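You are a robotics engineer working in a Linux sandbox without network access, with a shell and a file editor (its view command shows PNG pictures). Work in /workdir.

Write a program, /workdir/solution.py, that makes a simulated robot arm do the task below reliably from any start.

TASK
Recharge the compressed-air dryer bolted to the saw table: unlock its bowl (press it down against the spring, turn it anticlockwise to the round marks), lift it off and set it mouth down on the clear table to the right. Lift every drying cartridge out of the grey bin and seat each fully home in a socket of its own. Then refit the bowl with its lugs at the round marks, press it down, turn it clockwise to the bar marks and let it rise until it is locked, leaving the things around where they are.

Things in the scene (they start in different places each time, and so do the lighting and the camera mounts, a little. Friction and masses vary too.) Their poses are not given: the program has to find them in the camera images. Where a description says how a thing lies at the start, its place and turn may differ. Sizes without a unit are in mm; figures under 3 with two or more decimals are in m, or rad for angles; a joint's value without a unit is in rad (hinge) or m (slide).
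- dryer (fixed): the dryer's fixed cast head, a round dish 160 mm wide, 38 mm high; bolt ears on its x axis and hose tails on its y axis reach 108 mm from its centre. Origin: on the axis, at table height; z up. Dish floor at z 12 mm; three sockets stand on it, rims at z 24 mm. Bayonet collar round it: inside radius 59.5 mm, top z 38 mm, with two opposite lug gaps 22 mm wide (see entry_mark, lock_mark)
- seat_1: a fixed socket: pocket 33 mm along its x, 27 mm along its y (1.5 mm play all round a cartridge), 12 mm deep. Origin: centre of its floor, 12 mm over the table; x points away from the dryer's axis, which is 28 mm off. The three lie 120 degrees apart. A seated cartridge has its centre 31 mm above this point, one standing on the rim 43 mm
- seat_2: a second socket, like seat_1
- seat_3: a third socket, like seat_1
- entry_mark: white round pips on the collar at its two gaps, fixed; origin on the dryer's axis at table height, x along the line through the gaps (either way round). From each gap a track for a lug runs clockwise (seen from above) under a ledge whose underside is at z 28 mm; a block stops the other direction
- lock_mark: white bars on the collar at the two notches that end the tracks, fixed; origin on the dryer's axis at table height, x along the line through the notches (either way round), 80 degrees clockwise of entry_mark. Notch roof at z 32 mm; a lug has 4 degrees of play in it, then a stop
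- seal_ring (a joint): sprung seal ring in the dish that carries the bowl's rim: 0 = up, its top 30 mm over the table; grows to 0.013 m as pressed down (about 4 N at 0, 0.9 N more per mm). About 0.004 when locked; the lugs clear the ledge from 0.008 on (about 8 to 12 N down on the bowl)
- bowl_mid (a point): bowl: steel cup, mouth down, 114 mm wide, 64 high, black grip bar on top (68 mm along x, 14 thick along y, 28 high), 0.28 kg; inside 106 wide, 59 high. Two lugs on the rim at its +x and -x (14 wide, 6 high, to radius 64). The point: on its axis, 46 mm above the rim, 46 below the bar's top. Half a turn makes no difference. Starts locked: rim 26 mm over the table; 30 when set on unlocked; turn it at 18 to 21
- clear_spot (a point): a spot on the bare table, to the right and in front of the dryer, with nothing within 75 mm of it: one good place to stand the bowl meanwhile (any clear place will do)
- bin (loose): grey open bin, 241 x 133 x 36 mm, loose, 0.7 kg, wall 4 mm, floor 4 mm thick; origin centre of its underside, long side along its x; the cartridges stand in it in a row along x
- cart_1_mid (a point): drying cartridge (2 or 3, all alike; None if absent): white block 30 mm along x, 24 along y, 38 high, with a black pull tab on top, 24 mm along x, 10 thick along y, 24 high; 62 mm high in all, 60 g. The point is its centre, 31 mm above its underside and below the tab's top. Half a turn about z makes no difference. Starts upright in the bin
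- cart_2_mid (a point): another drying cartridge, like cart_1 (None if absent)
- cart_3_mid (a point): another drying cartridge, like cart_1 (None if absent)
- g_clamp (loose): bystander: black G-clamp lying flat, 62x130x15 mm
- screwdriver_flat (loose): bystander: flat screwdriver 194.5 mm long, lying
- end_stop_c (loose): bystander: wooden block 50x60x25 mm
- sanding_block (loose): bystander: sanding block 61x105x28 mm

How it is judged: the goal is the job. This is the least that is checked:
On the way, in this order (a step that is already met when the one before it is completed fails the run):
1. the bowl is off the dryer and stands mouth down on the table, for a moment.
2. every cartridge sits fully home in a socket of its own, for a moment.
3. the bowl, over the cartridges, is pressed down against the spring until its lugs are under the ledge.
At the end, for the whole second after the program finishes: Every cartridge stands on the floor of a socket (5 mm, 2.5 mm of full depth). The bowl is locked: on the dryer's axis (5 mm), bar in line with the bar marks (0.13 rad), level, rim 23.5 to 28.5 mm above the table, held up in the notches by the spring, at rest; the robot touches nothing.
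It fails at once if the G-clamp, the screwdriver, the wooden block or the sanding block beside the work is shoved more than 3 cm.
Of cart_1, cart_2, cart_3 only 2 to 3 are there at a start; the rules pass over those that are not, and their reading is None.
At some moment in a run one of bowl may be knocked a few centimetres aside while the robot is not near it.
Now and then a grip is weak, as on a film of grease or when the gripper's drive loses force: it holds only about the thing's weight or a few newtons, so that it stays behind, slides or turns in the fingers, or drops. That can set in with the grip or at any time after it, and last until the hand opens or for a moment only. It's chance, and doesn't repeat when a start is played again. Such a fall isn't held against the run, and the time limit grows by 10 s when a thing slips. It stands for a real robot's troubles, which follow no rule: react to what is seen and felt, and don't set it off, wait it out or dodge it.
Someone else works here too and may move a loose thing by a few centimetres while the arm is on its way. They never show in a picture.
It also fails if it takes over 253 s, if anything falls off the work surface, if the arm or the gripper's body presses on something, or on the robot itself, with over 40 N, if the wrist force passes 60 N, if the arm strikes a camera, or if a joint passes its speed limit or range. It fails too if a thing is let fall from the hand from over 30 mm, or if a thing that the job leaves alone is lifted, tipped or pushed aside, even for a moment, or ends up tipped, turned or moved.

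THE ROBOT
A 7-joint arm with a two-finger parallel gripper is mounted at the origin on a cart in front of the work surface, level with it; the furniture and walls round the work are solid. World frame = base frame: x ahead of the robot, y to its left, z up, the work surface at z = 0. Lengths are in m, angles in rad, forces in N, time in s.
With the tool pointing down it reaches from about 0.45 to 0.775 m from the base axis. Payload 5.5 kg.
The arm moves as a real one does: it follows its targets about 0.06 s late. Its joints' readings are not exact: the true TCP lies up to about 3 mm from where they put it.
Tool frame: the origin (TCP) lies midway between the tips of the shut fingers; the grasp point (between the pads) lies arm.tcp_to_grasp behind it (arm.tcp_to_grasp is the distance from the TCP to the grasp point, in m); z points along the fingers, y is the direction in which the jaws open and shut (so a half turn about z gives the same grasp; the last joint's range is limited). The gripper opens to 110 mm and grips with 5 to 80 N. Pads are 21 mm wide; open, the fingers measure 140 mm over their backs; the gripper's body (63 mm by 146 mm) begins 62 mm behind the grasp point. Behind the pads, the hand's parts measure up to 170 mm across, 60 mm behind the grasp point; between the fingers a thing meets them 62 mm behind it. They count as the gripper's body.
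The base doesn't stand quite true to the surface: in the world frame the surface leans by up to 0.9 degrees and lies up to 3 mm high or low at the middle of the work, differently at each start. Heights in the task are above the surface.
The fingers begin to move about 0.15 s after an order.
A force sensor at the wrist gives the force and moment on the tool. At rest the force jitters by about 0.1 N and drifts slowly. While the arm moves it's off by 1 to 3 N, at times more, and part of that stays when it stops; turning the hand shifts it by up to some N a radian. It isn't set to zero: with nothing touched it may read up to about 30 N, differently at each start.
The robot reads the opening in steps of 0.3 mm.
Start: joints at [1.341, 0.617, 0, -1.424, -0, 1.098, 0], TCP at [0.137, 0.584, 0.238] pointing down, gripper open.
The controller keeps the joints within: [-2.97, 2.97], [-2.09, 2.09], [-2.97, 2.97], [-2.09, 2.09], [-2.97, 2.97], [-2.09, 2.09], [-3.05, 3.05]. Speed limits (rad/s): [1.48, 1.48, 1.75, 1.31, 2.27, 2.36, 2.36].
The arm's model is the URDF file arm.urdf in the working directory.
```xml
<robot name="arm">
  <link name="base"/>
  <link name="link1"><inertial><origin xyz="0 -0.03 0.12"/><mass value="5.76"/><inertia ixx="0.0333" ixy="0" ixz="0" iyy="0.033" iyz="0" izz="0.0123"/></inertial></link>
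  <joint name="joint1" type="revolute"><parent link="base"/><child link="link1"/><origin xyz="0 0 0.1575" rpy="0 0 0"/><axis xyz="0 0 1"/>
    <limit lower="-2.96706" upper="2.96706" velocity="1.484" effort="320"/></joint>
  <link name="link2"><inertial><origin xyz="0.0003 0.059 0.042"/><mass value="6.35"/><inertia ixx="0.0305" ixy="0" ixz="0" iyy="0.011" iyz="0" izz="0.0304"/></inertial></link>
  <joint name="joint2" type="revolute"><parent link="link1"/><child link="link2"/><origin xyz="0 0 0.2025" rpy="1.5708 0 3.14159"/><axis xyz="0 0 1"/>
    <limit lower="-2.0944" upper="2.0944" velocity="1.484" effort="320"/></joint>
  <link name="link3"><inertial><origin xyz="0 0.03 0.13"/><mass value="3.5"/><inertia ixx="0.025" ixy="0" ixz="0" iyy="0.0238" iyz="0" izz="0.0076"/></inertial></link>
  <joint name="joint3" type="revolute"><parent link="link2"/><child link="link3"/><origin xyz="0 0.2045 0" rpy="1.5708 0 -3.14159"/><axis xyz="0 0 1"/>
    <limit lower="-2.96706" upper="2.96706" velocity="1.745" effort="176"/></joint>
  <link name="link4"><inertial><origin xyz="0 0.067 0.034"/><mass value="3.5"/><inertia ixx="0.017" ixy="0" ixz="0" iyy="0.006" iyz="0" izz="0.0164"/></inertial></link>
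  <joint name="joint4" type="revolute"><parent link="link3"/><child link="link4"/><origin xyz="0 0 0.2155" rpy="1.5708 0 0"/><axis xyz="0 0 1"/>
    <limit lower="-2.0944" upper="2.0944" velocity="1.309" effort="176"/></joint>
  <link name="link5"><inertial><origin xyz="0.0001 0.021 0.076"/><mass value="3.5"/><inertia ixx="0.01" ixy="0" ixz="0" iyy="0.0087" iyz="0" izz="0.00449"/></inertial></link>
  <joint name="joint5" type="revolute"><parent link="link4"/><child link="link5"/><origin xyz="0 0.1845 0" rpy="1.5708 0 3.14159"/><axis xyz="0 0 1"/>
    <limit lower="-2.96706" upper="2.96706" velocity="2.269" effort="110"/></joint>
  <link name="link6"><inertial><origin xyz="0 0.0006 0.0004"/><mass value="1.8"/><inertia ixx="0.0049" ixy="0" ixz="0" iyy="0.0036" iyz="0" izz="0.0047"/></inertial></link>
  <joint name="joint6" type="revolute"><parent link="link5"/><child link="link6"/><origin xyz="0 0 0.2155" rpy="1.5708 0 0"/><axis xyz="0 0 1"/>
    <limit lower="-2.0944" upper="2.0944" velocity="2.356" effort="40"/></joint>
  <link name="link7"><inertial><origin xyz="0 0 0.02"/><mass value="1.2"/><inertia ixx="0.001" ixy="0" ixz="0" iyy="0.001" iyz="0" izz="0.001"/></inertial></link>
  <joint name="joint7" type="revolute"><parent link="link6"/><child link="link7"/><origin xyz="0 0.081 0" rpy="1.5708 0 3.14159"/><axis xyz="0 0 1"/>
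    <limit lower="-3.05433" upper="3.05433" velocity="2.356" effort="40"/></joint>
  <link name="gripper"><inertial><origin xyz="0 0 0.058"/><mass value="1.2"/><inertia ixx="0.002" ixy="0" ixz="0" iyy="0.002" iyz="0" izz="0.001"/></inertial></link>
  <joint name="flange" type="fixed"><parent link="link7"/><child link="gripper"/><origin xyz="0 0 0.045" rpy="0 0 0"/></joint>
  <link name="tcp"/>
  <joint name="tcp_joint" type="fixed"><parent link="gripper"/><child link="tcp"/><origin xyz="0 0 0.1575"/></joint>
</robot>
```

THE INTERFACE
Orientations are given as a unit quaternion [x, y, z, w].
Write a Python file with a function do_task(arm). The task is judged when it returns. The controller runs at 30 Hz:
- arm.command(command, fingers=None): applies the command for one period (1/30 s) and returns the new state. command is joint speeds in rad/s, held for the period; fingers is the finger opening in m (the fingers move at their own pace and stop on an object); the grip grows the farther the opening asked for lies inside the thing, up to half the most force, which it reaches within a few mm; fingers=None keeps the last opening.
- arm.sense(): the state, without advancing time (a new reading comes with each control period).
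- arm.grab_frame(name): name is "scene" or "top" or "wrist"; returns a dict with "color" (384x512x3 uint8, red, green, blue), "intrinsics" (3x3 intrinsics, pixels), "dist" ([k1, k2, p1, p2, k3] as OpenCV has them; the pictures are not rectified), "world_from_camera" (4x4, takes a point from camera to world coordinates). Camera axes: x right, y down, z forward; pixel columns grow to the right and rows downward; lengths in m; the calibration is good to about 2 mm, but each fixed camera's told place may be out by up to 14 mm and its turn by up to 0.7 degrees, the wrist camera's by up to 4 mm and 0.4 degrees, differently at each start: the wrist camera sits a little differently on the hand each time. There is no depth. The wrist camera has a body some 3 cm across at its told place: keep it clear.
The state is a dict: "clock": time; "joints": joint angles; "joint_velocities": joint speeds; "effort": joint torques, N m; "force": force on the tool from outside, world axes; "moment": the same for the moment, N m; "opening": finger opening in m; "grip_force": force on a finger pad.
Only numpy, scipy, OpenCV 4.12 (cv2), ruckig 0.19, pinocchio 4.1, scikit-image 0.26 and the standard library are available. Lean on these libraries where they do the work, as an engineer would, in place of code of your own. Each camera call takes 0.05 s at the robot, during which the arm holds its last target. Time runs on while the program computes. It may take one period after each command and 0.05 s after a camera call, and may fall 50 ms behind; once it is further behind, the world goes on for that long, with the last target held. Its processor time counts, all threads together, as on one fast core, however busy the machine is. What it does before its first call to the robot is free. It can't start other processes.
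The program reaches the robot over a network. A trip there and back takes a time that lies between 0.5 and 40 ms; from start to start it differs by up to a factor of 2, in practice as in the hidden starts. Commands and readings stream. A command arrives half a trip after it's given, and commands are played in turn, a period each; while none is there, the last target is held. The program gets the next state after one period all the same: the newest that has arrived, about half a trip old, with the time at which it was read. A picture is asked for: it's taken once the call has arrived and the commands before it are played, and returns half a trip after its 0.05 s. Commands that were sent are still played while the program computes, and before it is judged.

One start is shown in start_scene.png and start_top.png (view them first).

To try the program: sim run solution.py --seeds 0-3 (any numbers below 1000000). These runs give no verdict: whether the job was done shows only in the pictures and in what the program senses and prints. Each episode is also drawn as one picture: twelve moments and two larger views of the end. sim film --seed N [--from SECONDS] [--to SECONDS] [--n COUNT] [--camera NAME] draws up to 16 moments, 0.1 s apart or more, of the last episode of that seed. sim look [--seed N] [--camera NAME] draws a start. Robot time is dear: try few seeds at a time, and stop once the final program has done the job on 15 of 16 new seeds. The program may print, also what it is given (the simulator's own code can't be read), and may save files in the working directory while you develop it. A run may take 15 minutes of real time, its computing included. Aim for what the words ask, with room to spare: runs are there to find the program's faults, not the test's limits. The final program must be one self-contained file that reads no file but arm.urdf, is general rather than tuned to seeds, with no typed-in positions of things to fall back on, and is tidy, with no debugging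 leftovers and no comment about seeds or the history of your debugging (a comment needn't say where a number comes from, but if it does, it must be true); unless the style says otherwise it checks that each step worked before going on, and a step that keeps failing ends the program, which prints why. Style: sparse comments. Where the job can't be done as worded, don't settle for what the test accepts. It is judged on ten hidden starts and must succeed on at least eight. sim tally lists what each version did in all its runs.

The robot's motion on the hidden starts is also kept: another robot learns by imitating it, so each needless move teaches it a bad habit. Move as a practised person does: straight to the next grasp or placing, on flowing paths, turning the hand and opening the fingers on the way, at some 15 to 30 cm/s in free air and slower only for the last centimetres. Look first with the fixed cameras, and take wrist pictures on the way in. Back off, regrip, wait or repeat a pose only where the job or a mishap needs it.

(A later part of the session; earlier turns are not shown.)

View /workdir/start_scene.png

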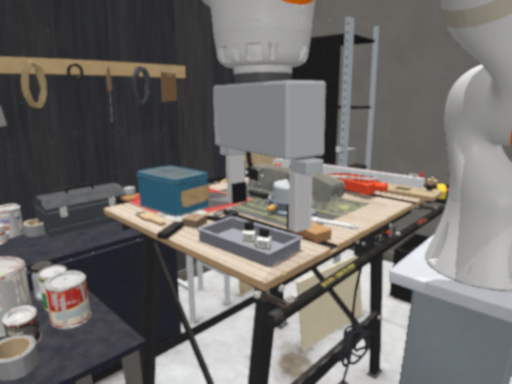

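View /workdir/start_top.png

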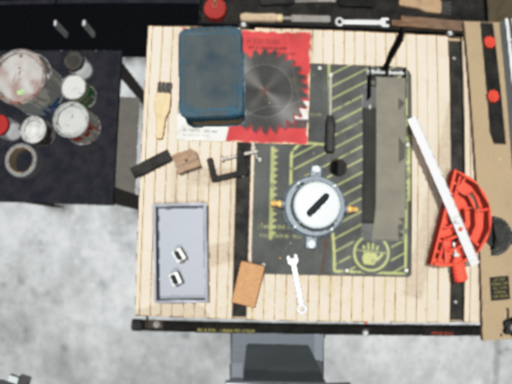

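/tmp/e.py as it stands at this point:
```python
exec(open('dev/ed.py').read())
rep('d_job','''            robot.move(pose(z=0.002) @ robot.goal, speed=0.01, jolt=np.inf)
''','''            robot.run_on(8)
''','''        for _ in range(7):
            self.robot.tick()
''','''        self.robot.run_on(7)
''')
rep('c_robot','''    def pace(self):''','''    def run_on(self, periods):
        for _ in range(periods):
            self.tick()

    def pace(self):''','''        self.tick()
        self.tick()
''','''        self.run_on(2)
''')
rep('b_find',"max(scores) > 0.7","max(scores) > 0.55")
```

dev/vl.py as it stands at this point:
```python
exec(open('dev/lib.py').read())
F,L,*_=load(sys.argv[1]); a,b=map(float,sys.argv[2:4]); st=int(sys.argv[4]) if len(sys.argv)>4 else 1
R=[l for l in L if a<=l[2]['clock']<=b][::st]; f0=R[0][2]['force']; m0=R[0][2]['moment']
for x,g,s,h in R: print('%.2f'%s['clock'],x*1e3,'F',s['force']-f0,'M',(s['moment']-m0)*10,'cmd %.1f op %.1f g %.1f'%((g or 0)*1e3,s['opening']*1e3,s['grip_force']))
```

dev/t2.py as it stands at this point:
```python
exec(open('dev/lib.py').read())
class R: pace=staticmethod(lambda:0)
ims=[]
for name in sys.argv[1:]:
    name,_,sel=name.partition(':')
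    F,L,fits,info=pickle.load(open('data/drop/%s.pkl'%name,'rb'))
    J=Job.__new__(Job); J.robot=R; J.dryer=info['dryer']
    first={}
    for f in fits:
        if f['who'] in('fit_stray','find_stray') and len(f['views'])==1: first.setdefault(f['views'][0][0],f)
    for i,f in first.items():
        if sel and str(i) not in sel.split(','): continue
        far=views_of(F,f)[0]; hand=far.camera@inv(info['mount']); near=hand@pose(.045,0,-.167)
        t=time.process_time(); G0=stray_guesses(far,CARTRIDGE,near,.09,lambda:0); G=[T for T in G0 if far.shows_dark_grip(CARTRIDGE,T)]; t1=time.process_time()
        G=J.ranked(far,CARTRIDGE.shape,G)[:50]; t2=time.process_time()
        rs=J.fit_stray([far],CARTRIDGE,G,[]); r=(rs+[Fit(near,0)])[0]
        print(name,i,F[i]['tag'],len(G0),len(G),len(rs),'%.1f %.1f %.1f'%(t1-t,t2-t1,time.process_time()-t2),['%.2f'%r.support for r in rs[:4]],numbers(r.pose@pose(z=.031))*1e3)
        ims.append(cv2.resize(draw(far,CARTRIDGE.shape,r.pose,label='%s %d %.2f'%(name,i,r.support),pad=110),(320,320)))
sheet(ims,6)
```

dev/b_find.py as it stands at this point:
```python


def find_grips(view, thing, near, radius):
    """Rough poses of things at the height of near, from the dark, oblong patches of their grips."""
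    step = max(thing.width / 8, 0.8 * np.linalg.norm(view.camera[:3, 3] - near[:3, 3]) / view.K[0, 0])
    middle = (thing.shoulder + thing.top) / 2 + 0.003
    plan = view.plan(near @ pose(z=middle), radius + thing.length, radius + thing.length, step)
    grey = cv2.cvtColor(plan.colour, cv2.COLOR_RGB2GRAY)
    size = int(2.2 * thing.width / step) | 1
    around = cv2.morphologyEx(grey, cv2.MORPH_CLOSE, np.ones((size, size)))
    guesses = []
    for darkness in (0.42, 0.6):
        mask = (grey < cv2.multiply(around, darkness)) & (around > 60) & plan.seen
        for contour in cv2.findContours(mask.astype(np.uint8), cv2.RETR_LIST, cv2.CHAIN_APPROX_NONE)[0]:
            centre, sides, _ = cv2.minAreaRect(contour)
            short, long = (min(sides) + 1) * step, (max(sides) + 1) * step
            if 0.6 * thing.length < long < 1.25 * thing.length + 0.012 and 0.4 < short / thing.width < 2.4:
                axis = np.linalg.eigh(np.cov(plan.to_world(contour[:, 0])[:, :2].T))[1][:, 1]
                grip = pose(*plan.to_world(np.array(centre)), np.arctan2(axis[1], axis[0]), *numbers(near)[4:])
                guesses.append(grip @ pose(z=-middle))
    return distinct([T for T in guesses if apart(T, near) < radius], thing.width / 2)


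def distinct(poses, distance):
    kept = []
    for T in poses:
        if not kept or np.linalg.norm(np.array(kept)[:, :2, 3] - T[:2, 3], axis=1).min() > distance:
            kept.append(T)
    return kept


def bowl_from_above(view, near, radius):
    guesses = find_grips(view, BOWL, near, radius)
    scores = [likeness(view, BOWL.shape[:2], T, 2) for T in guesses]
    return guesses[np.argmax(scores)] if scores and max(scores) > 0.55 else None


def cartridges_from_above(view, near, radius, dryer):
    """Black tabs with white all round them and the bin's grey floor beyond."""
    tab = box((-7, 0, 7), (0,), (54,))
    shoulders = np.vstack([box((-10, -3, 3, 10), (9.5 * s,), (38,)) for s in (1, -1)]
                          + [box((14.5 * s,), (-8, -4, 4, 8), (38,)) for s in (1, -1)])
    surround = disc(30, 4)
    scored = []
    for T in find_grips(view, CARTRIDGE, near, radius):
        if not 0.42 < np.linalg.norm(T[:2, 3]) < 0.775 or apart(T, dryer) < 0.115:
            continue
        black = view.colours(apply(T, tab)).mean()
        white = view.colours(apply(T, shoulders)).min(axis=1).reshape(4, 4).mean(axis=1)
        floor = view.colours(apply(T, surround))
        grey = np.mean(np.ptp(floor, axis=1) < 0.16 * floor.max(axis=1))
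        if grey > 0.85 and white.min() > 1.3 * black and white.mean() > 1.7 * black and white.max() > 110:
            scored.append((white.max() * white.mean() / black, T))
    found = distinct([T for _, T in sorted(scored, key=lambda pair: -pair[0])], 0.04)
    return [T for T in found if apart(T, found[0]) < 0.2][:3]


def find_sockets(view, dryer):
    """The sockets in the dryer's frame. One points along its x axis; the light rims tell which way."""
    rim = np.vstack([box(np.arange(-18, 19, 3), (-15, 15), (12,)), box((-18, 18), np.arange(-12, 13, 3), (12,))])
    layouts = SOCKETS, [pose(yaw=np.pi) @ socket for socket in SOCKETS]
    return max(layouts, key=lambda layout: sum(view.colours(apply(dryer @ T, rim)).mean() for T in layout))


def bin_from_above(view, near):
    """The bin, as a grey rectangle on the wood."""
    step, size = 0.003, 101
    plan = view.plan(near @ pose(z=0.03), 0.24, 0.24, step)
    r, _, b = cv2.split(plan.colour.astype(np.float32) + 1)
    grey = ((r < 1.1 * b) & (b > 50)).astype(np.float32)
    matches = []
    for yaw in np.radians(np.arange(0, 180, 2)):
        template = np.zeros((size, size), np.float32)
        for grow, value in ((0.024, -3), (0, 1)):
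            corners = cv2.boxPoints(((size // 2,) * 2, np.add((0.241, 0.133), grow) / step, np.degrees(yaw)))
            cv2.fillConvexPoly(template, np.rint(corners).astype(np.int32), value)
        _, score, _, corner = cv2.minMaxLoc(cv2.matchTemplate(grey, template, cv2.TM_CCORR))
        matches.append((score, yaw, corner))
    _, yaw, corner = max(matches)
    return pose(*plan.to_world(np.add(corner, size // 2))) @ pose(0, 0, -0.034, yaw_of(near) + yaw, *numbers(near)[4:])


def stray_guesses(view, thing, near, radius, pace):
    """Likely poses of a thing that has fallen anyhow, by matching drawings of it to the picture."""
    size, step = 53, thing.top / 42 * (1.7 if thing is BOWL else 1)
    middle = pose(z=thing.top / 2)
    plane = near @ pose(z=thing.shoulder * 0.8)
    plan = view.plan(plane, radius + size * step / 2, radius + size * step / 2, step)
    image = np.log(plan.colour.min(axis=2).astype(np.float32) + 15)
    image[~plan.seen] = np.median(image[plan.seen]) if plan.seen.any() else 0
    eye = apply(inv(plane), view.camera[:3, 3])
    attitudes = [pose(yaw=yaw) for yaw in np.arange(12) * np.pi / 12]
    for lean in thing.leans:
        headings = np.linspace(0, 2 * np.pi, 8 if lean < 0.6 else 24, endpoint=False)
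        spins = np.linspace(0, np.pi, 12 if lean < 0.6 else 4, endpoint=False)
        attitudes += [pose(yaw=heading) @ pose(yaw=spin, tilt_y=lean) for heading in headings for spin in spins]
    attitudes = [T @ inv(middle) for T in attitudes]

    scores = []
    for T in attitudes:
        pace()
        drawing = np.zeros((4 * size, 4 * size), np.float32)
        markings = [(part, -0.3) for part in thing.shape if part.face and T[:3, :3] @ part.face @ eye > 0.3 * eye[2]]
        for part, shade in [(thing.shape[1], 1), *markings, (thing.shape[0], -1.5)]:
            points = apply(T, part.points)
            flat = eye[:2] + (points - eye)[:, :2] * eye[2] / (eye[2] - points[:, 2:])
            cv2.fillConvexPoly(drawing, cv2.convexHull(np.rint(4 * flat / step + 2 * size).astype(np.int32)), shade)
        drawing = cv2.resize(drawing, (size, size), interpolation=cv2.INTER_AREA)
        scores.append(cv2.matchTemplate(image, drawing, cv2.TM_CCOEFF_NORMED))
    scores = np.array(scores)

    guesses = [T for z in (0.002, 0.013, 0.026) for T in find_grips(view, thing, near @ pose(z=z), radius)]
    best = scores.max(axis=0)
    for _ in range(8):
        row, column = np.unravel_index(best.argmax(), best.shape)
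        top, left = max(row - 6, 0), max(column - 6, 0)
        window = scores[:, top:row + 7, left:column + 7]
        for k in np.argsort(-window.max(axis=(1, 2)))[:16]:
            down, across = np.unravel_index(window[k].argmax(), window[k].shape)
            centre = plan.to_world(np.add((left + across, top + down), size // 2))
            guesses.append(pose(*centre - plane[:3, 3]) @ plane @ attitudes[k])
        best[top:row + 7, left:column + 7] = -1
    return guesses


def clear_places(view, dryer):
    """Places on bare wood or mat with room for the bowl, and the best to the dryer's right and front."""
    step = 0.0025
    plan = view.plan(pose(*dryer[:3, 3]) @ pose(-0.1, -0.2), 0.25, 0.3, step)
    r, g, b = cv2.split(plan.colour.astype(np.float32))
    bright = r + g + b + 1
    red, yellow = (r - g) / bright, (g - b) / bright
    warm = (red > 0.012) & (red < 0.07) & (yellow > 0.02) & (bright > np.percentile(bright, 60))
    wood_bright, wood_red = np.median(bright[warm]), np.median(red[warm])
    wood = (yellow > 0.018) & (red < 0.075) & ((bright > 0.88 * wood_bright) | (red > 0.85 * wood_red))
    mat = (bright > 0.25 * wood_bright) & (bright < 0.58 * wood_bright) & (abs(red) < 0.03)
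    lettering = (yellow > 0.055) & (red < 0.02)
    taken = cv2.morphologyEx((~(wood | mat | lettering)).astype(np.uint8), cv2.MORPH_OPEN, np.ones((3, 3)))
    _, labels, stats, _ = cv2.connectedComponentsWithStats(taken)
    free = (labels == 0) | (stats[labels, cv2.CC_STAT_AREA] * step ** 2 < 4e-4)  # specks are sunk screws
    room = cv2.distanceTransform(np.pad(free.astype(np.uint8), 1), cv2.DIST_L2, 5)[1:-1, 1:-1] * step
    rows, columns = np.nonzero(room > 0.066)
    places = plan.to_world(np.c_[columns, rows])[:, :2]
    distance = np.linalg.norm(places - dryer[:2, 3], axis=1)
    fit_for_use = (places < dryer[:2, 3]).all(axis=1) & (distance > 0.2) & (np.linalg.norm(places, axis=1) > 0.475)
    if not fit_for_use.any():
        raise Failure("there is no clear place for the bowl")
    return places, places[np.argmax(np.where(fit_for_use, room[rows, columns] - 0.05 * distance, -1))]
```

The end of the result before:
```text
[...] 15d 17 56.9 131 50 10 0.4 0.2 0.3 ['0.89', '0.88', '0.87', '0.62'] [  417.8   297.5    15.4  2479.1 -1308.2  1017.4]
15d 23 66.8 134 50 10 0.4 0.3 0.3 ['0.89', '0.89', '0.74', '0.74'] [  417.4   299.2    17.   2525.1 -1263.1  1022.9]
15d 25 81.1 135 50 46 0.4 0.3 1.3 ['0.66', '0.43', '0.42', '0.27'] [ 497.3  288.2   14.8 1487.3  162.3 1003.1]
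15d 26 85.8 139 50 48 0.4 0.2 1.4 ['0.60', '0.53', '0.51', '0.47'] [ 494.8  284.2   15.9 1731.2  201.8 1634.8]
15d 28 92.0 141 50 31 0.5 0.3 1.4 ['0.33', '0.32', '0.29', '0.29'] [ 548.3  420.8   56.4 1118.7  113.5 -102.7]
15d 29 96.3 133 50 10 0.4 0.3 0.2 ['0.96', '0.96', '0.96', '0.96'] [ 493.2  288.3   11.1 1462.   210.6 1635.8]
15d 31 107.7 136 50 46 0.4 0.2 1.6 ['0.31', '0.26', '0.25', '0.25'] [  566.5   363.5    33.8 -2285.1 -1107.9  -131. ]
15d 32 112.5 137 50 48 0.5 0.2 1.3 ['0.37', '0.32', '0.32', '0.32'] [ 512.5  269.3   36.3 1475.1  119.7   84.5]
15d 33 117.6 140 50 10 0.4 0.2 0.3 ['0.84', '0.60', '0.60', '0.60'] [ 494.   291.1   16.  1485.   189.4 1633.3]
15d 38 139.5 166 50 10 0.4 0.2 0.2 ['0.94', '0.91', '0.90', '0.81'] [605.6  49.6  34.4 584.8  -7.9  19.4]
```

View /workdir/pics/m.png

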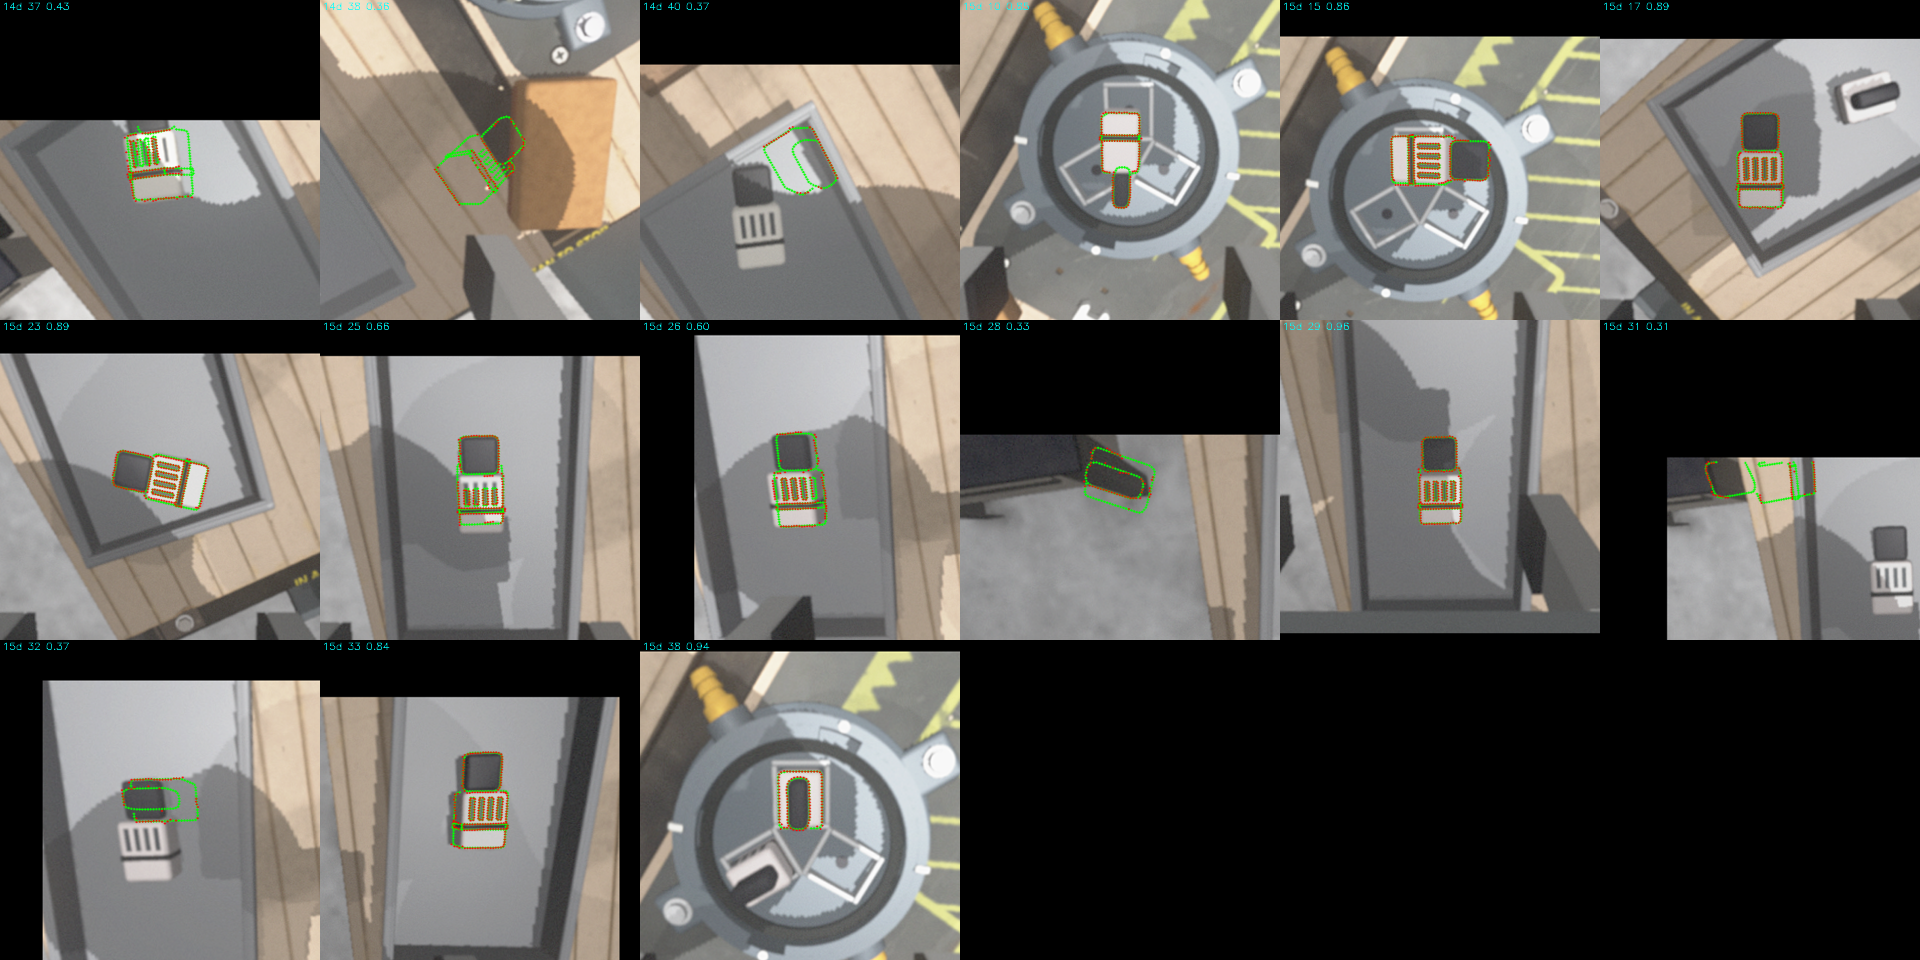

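```bash
cd /workdir; cat > dev/t5.py <<'E'
exec(open('dev/lib.py').read())
class R: pace=staticmethod(lambda:0)
for name,i in (('14d',40),('15d',25),('15d',32),('15d',26),('14d',38)):
    F,L,fits,info=pickle.load(open('data/drop/%s.pkl'%name,'rb'))
    J=Job.__new__(Job); J.robot=R; J.dryer=info['dryer']
    f=[f for f in fits if f['views'][0][0]==i][0]
    far=views_of(F,f)[0]; hand=far.camera@inv(info['mount']); near=hand@pose(.045,0,-.167); print(name,i,numbers(near)*1e3)
    G=stray_guesses(far,CARTRIDGE,near,.09,lambda:0); n=len(G)-128
    for k in list(range(n,n+8))+[n+16,n+17,n+32,n+48]:
        T=G[k]; r=J.fit([far],CARTRIDGE.shape,T,[0.01, 0.01, 0.015, 0.25, 0.25, 0.25],reaches=(9,6,4,2),frame=pose(*(T@MIDDLE)[:3,3]))
        r2=J.fit([far],CARTRIDGE.shape[:2],T,[0.01, 0.01, 0.015, 0.25, 0.25, 0.25],reaches=(9,6,4),frame=pose(*(T@MIDDLE)[:3,3]))
        r3=J.fit([far],CARTRIDGE.shape,r2.pose,[0.01, 0.01, 0.015, 0.25, 0.25, 0.25],reaches=(4,3,2),frame=pose(*(T@MIDDLE)[:3,3]))
        print('  ',k-n,numbers(T@MIDDLE)[:3]*1e3,'lean %.2f yz %.1f ax'%(lean_of(T),T[2,1]),T[:2,2].round(2).tolist(),far.shows_dark_grip(CARTRIDGE,T),'like %.2f fit %.2f two-stage %.2f'%(likeness(far,CARTRIDGE.shape,T),r.support,r3.support))
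E
python3 dev/t5.py
```

```text
14d 40 [ 596.7  297.2   -2.8 -617.7  -11.   -13.9]
   0 [711.6 323.4  29. ] lean 1.07 yz 0.9 ax [-0.71, 0.51] False like 0.31 fit 0.41 two-stage 0.42
   1 [712.8 322.5  29. ] lean 1.59 yz 1.0 ax [-0.82, 0.58] False like 0.32 fit 0.32 two-stage 0.33
   2 [709.1 319.8  29. ] lean 1.07 yz 0.9 ax [-0.56, 0.67] False like 0.42 fit 0.34 two-stage 0.39
   3 [709.4 317.7  29. ] lean 1.59 yz 1.0 ax [-0.64, 0.77] False like 0.37 fit 0.40 two-stage 0.42
   4 [712.  321.3  29. ] lean 1.59 yz 0.7 ax [-0.82, 0.58] False like 0.32 fit 0.29 two-stage 0.32
   5 [707.3 317.4  29. ] lean 1.07 yz 0.6 ax [-0.56, 0.67] False like 0.25 fit 0.29 two-stage 0.22
   6 [712.8 322.5  29. ] lean 1.59 yz 0.7 ax [-0.82, 0.58] False like 0.17 fit 0.31 two-stage 0.33
   7 [712.8 322.5  29. ] lean 1.07 yz 0.6 ax [-0.71, 0.51] False like 0.31 fit 0.38 two-stage 0.46
   16 [711.1 320.1  29. ] lean 1.59 yz 1.0 ax [-0.82, 0.58] False like 0.28 fit 0.39 two-stage 0.39
   17 [709.9 321.   29. ] lean 1.07 yz 0.9 ax [-0.71, 0.51] False like 0.26 fit 0.43 two-stage 0.47
   32 [597.3 267.   28. ] lean 0.51 yz 0.5 ax [-0.09, 0.48] True like 0.22 fit 0.22 two-stage 0.21
   48 [598.5 266.1  28. ] lean 0.51 yz 0.5 ax [-0.09, 0.48] True like 0.27 fit 0.21 two-stage 0.23
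15d 25 [ 496.   287.6   -3.6 -143.8    8.1   -4.2]
   0 [531.8 283.   26.9] lean 1.57 yz 1.0 ax [-0.99, 0.14] True like 0.24 fit 0.20 two-stage 0.20
   1 [531.  277.1  26.9] lean 1.57 yz 1.0 ax [-0.92, 0.39] True like 0.19 fit 0.20 two-stage 0.20
   2 [531.  277.1  26.9] lean 1.57 yz 0.7 ax [-0.92, 0.39] True like 0.17 fit 0.19 two-stage 0.20
   3 [529.5 277.4  26.9] lean 1.05 yz 0.6 ax [-0.8, 0.34] True like 0.15 fit 0.18 two-stage 0.19
   4 [529.5 277.4  26.9] lean 1.05 yz 0.9 ax [-0.8, 0.34] True like 0.17 fit 0.21 two-stage 0.21
   5 [528.9 283.4  26.9] lean 1.95 yz 0.9 ax [-0.92, 0.14] True like 0.26 fit 0.20 two-stage 0.19
   6 [530.1 281.7  26.9] lean 1.05 yz 0.9 ax [-0.86, 0.12] True like 0.26 fit 0.20 two-stage 0.20
   7 [527.6 274.6  26.8] lean 1.05 yz 0.6 ax [-0.68, 0.53] True like 0.14 fit 0.20 two-stage 0.21
   16 [531.  277.1  26.9] lean 1.57 yz 1.0 ax [-0.92, 0.39] True like 0.19 fit 0.20 two-stage 0.20
   17 [531.6 281.5  26.9] lean 1.57 yz 1.0 ax [-0.99, 0.14] True like 0.25 fit 0.20 two-stage 0.20
   32 [524.3 272.1  26.8] lean 1.05 yz 0.6 ax [-0.52, 0.69] True like 0.13 fit 0.14 two-stage 0.20
   48 [510.5 269.7  26.7] lean 1.94 yz 0.9 ax [0.13, 0.92] True like 0.33 fit 0.25 two-stage 0.25
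15d 32 [ 493.5  188.4   -3.7 -119.3    7.5   -5. ]
   0 [526.6 272.7  27.5] lean 1.95 yz 0.7 ax [-0.74, 0.56] True like 0.20 fit 0.17 two-stage 0.20
   1 [527.9 271.   27.5] lean 1.05 yz 0.6 ax [-0.7, 0.52] True like 0.14 fit 0.12 two-stage 0.12
   2 [531.  272.2  27.5] lean 1.57 yz 0.7 ax [-0.93, 0.37] True like 0.15 fit 0.20 two-stage 0.21
   3 [531.  272.2  27.5] lean 1.05 yz 0.6 ax [-0.81, 0.32] True like 0.13 fit 0.20 two-stage 0.20
   4 [531.  272.2  27.5] lean 1.57 yz 1.0 ax [-0.93, 0.37] True like 0.13 fit 0.19 two-stage 0.20
   5 [531.  272.2  27.5] lean 1.05 yz 0.9 ax [-0.81, 0.32] True like 0.15 fit 0.20 two-stage 0.20
   6 [529.2 269.4  27.5] lean 1.57 yz 0.7 ax [-0.8, 0.6] True like 0.15 fit 0.14 two-stage 0.15
   7 [526.4 271.2  27.5] lean 1.95 yz 0.9 ax [-0.74, 0.56] True like 0.14 fit 0.10 two-stage 0.11
   16 [526.4 271.2  27.5] lean 1.95 yz 0.7 ax [-0.74, 0.56] True like 0.18 fit 0.17 two-stage 0.21
   17 [527.9 271.   27.5] lean 1.05 yz 0.6 ax [-0.7, 0.52] True like 0.14 fit 0.12 two-stage 0.12
   32 [527.9 271.   27.5] lean 1.05 yz 0.6 ax [-0.7, 0.52] True like 0.14 fit 0.12 two-stage 0.12
   48 [542.2 154.9  26.7] lean 1.58 yz 0.7 ax [-0.12, -0.99] True like 0.18 fit 0.18 two-stage 0.18
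15d 26 [ 495.5  187.7   -3.7 -144.9    7.5   -5. ]
   0 [530.7 271.1  27.5] lean 1.05 yz 0.6 ax [-0.8, 0.34] True like 0.13 fit 0.17 two-stage 0.19
   1 [530.7 271.1  27.5] lean 1.57 yz 0.7 ax [-0.92, 0.4] True like 0.18 fit 0.17 two-stage 0.18
   2 [530.7 271.1  27.5] lean 1.05 yz 0.9 ax [-0.8, 0.34] True like 0.13 fit 0.18 two-stage 0.19
   3 [530.7 271.1  27.5] lean 1.57 yz 1.0 ax [-0.92, 0.4] True like 0.16 fit 0.19 two-stage 0.19
   4 [529.2 271.3  27.5] lean 1.95 yz 0.7 ax [-0.85, 0.37] True like 0.15 fit 0.17 two-stage 0.18
   5 [525.9 268.8  27.4] lean 1.95 yz 0.7 ax [-0.73, 0.58] True like 0.18 fit 0.15 two-stage 0.13
   6 [529.2 271.3  27.5] lean 1.95 yz 0.9 ax [-0.85, 0.37] True like 0.12 fit 0.17 two-stage 0.19
   7 [528.8 268.4  27.4] lean 1.05 yz 0.6 ax [-0.68, 0.53] True like 0.13 fit 0.12 two-stage 0.13
   16 [530.5 269.7  27.5] lean 1.05 yz 0.6 ax [-0.8, 0.34] True like 0.14 fit 0.17 two-stage 0.19
   17 [530.5 269.7  27.5] lean 1.57 yz 0.7 ax [-0.92, 0.4] True like 0.16 fit 0.11 two-stage 0.18
   32 [548.1 155.2  26.7] lean 1.58 yz 0.7 ax [-0.14, -0.99] True like 0.18 fit 0.17 two-stage 0.18
   48 [497.1 276.   27.3] lean 1.04 yz 0.9 ax [0.86, 0.1] True like 0.39 fit 0.32 two-stage 0.25
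14d 38 [ 507.1  197.3   -2.8 -617.7  -10.9  -13.8]
   0 [547.  153.6  28.6] lean 1.94 yz 0.7 ax [-0.32, -0.87] True like 0.16 fit 0.34 two-stage 0.23
   1 [541.3 155.8  28.5] lean 1.56 yz 0.7 ax [-0.09, -1.0] True like 0.16 fit 0.16 two-stage 0.16
   2 [542.5 155.   28.5] lean 1.94 yz 0.7 ax [-0.08, -0.93] True like 0.15 fit 0.28 two-stage 0.16
   3 [541.3 155.8  28.5] lean 1.56 yz 0.7 ax [-0.09, -1.0] True like 0.16 fit 0.16 two-stage 0.16
   4 [547.3 151.6  28.6] lean 1.95 yz 0.7 ax [-0.53, -0.76] True like 0.15 fit 0.24 two-stage 0.27
   5 [545.8 154.5  28.6] lean 1.56 yz 0.7 ax [-0.35, -0.94] True like 0.11 fit 0.11 two-stage 0.20
   6 [541.3 155.8  28.5] lean 1.56 yz 1.0 ax [-0.09, -1.0] True like 0.14 fit 0.16 two-stage 0.16
   7 [544.1 152.1  28.6] lean 1.94 yz 0.9 ax [-0.32, -0.87] True like 0.14 fit 0.32 two-stage 0.19
   16 [422.1 153.6  26.9] lean 1.93 yz 0.7 ax [0.39, -0.85] True like 0.22 fit 0.23 two-stage 0.23
   17 [425.9 156.4  26.9] lean 1.56 yz 0.7 ax [0.17, -0.99] True like 0.17 fit 0.17 two-stage 0.16
   32 [545.8 154.5  28.6] lean 1.94 yz 0.7 ax [-0.32, -0.87] True like 0.14 fit 0.32 two-stage 0.21
   48 [424.1 154.   26.9] lean 1.93 yz 0.7 ax [0.39, -0.85] True like 0.22 fit 0.25 two-stage 0.27
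```

```bash
cd /workdir; cp data/run17.pkl data/drop/17d.pkl; cp data/run16.pkl data/drop/16d.pkl; cp data/run7.pkl data/drop/7c.pkl; cat > dev/mkb.py <<'E'
exec(open('dev/lib.py').read())
B=[]
for name in '5a 6a 6b 7b 8b 6c 7c 14d 15d 16d 17d'.split():
    F,L,fits,info=pickle.load(open('data/drop/%s.pkl'%name,'rb')); first={}; two={}
    for f in fits:
        if f['who'] in('fit_stray','find_stray'):
            if len(f['views'])==1: first.setdefault(f['views'][0][0],f)
            elif f['support']>two.get(f['views'][0][0],(.59,))[0]: two[f['views'][0][0]]=(f['support'],f['pose'])
    for i,f in list(first.items())[:5 if name=='7b' else 99]:
        k=[k for k in two if k>=i]
        T=two[min(k)][1] if k else None
        if name=='14d' and i in(37,38,40): T=pose(.596,.29,.016)@inv(MIDDLE)
        if T is None: continue
        v=views_of(F,f)[0]; near=v.camera@inv(info['mount'])@pose(.045,0,-.167); uv=v.project((T@MIDDLE)[None,:3,3])[0]
        if 30<uv[0]<480 and 20<uv[1]<250: B.append((name,i,F[i],v.camera,v.hidden,near,T,info['dryer']))
pickle.dump(B,open('data/bench.pkl','wb')); print(len(B))
E
python3 dev/mkb.py; cat > dev/bench.py <<'E'
exec(open('dev/lib.py').read())
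from multiprocessing import Pool
class R: pace=staticmethod(lambda:0)
def one(b):
    name,i,fr,cam,hid,near,T,dryer=b; J=Job.__new__(Job); J.robot=R; J.dryer=dryer
    far=View(fr,cam); far.hidden=hid; t=time.process_time()
    G=[g for g in stray_guesses(far,CARTRIDGE,near,RAD,lambda:0) if far.shows_dark_grip(CARTRIDGE,g)]
    if RANK: G=J.ranked(far,CARTRIDGE.shape,G)
    k=[n for n,g in enumerate(G) if apart(g@MIDDLE,T@MIDDLE)<.015]
    r=(J.fit_stray([far],CARTRIDGE,G[:50],[])+[Fit(near,0)])[0]; d=apart(r.pose@MIDDLE,T@MIDDLE)
    return name,i,round(r.support,2),int(d*1e3),k[:1],int(apart(near,T@MIDDLE)*1e3),round(time.process_time()-t,1)
RANK=int(sys.argv[1]); RAD=float(sys.argv[2])
res=Pool(4).map(one,pickle.load(open('data/bench.pkl','rb')))
bad=[r for r in res if r[2]<.7 or r[3]>15]
for r in bad: print(*r)
print('bad',len(bad),'of',len(res),'time',np.mean([r[-1] for r in res]))
E
nproc; python3 dev/bench.py 1 .09
cat > /tmp/e.py <<'E'
exec(open('dev/ed.py').read())
s=open('dev/b_find.py').read()
a=s.index("def stray_guesses"); b=s.index("def clear_places")
s=s[:a]+'''def stray_guesses(view, thing, near, radius, pace):
    """Likely poses of a thing that has fallen anyhow, by matching drawings of it to the picture."""
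    def detail(image):
        return cv2.GaussianBlur(image, None, 0.8) - cv2.GaussianBlur(image, None, 3)

    size, step = 57, thing.top / 42 * (1.7 if thing is BOWL else 1)
    plane = near @ pose(z=thing.shoulder * 0.7)
    plan = view.plan(plane, radius + size * step / 2, radius + size * step / 2, step)
    image = detail(np.log(plan.colour.min(axis=2).astype(np.float32) + 15))
    image *= cv2.erode(plan.seen.astype(np.uint8), np.ones((5, 5)))
    image = np.tanh(image / 0.15)
    eye = apply(inv(plane), view.camera[:3, 3])
    attitudes = [pose(yaw=yaw) for yaw in np.arange(12) * np.pi / 12]
    for lean in thing.leans:
        headings = np.linspace(0, 2 * np.pi, 8 if lean < 0.6 else 24, endpoint=False)
        spins = np.linspace(0, np.pi, 12 if lean < 0.6 else 4, endpoint=False)
        attitudes += [pose(yaw=heading) @ pose(yaw=spin, tilt_y=lean) for heading in headings for spin in spins]

    matches = []
    for T in (attitude @ pose(z=-thing.top / 2) for attitude in attitudes):
        pace()
        drawing = np.zeros((4 * size, 4 * size), np.float32)
        markings = [(part, -0.5) for part in thing.shape if part.face and T[:3, :3] @ part.face @ eye > 0.3 * eye[2]]
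        for part, shade in [(thing.shape[1], 0.7), *markings, (thing.shape[0], -0.9)]:
            points = apply(T, part.points)
            flat = eye[:2] + (points - eye)[:, :2] * eye[2] / (eye[2] - points[:, 2:])
            cv2.fillConvexPoly(drawing, cv2.convexHull(np.rint(4 * flat / step + 2 * size).astype(np.int32)), shade)
        drawing = np.tanh(detail(cv2.resize(drawing, (size, size), interpolation=cv2.INTER_AREA)) / 0.15)
        scores = cv2.matchTemplate(image, drawing / np.linalg.norm(drawing), cv2.TM_CCORR)
        for _ in range(2):
            _, score, _, corner = cv2.minMaxLoc(scores)
            centre = plan.to_world(np.add(corner, size // 2))
            matches.append((score, pose(*centre - plane[:3, 3]) @ plane @ T))
            cv2.circle(scores, corner, 12, 0, -1)
    standing = [T for z in (0.002, 0.013, 0.026) for T in find_grips(view, thing, near @ pose(z=z), radius)]
    return standing + [T for _, T in sorted(matches, key=lambda match: -match[0])[:80]]


'''+s[b:]
open('dev/b_find.py','w').write(s)
E
cp dev/b_find.py /tmp/b_old.py; python3 /tmp/e.py; python3 dev/bench.py 1 .09;  python3 dev/bench.py 0 .09
```

```text
48
4
5a 7 0.47 12 [0] 84 1.9
5a 8 0.49 29 [] 102 1.8
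6c 6 0.69 5 [1] 96 2.2
14d 38 0.36 214 [] 128 2.0
14d 40 0.37 43 [] 7 1.7
15d 25 0.66 3 [0] 2 1.6
15d 26 0.6 4 [0] 100 1.9
15d 28 0.32 143 [] 99 1.8
15d 31 0.31 103 [1] 1 1.9
15d 32 0.37 27 [] 101 1.7
bad 10 of 48 time 1.125
5a 7 0.49 11 [0] 84 1.6
5a 8 0.49 29 [] 102 1.8
6c 6 0.64 0 [3] 96 1.4
14d 38 0.27 151 [] 128 0.5
14d 40 0.95 18 [14] 7 0.8
15d 26 0.44 14 [0] 100 1.5
15d 28 0.68 5 [0] 99 2.0
15d 32 0.37 27 [0] 101 1.6
bad 8 of 48 time 0.8770833333333333
5a 7 0.49 11 [3] 84 1.4
5a 8 0.49 29 [] 102 1.7
6c 6 0.64 0 [1] 96 1.5
14d 38 0.27 151 [] 128 0.5
14d 40 0.95 18 [14] 7 0.6
15d 26 0.44 14 [5] 100 1.4
15d 28 0.68 5 [9] 99 1.4
15d 32 0.37 27 [15] 101 1.3
bad 8 of 48 time 0.7708333333333334
```

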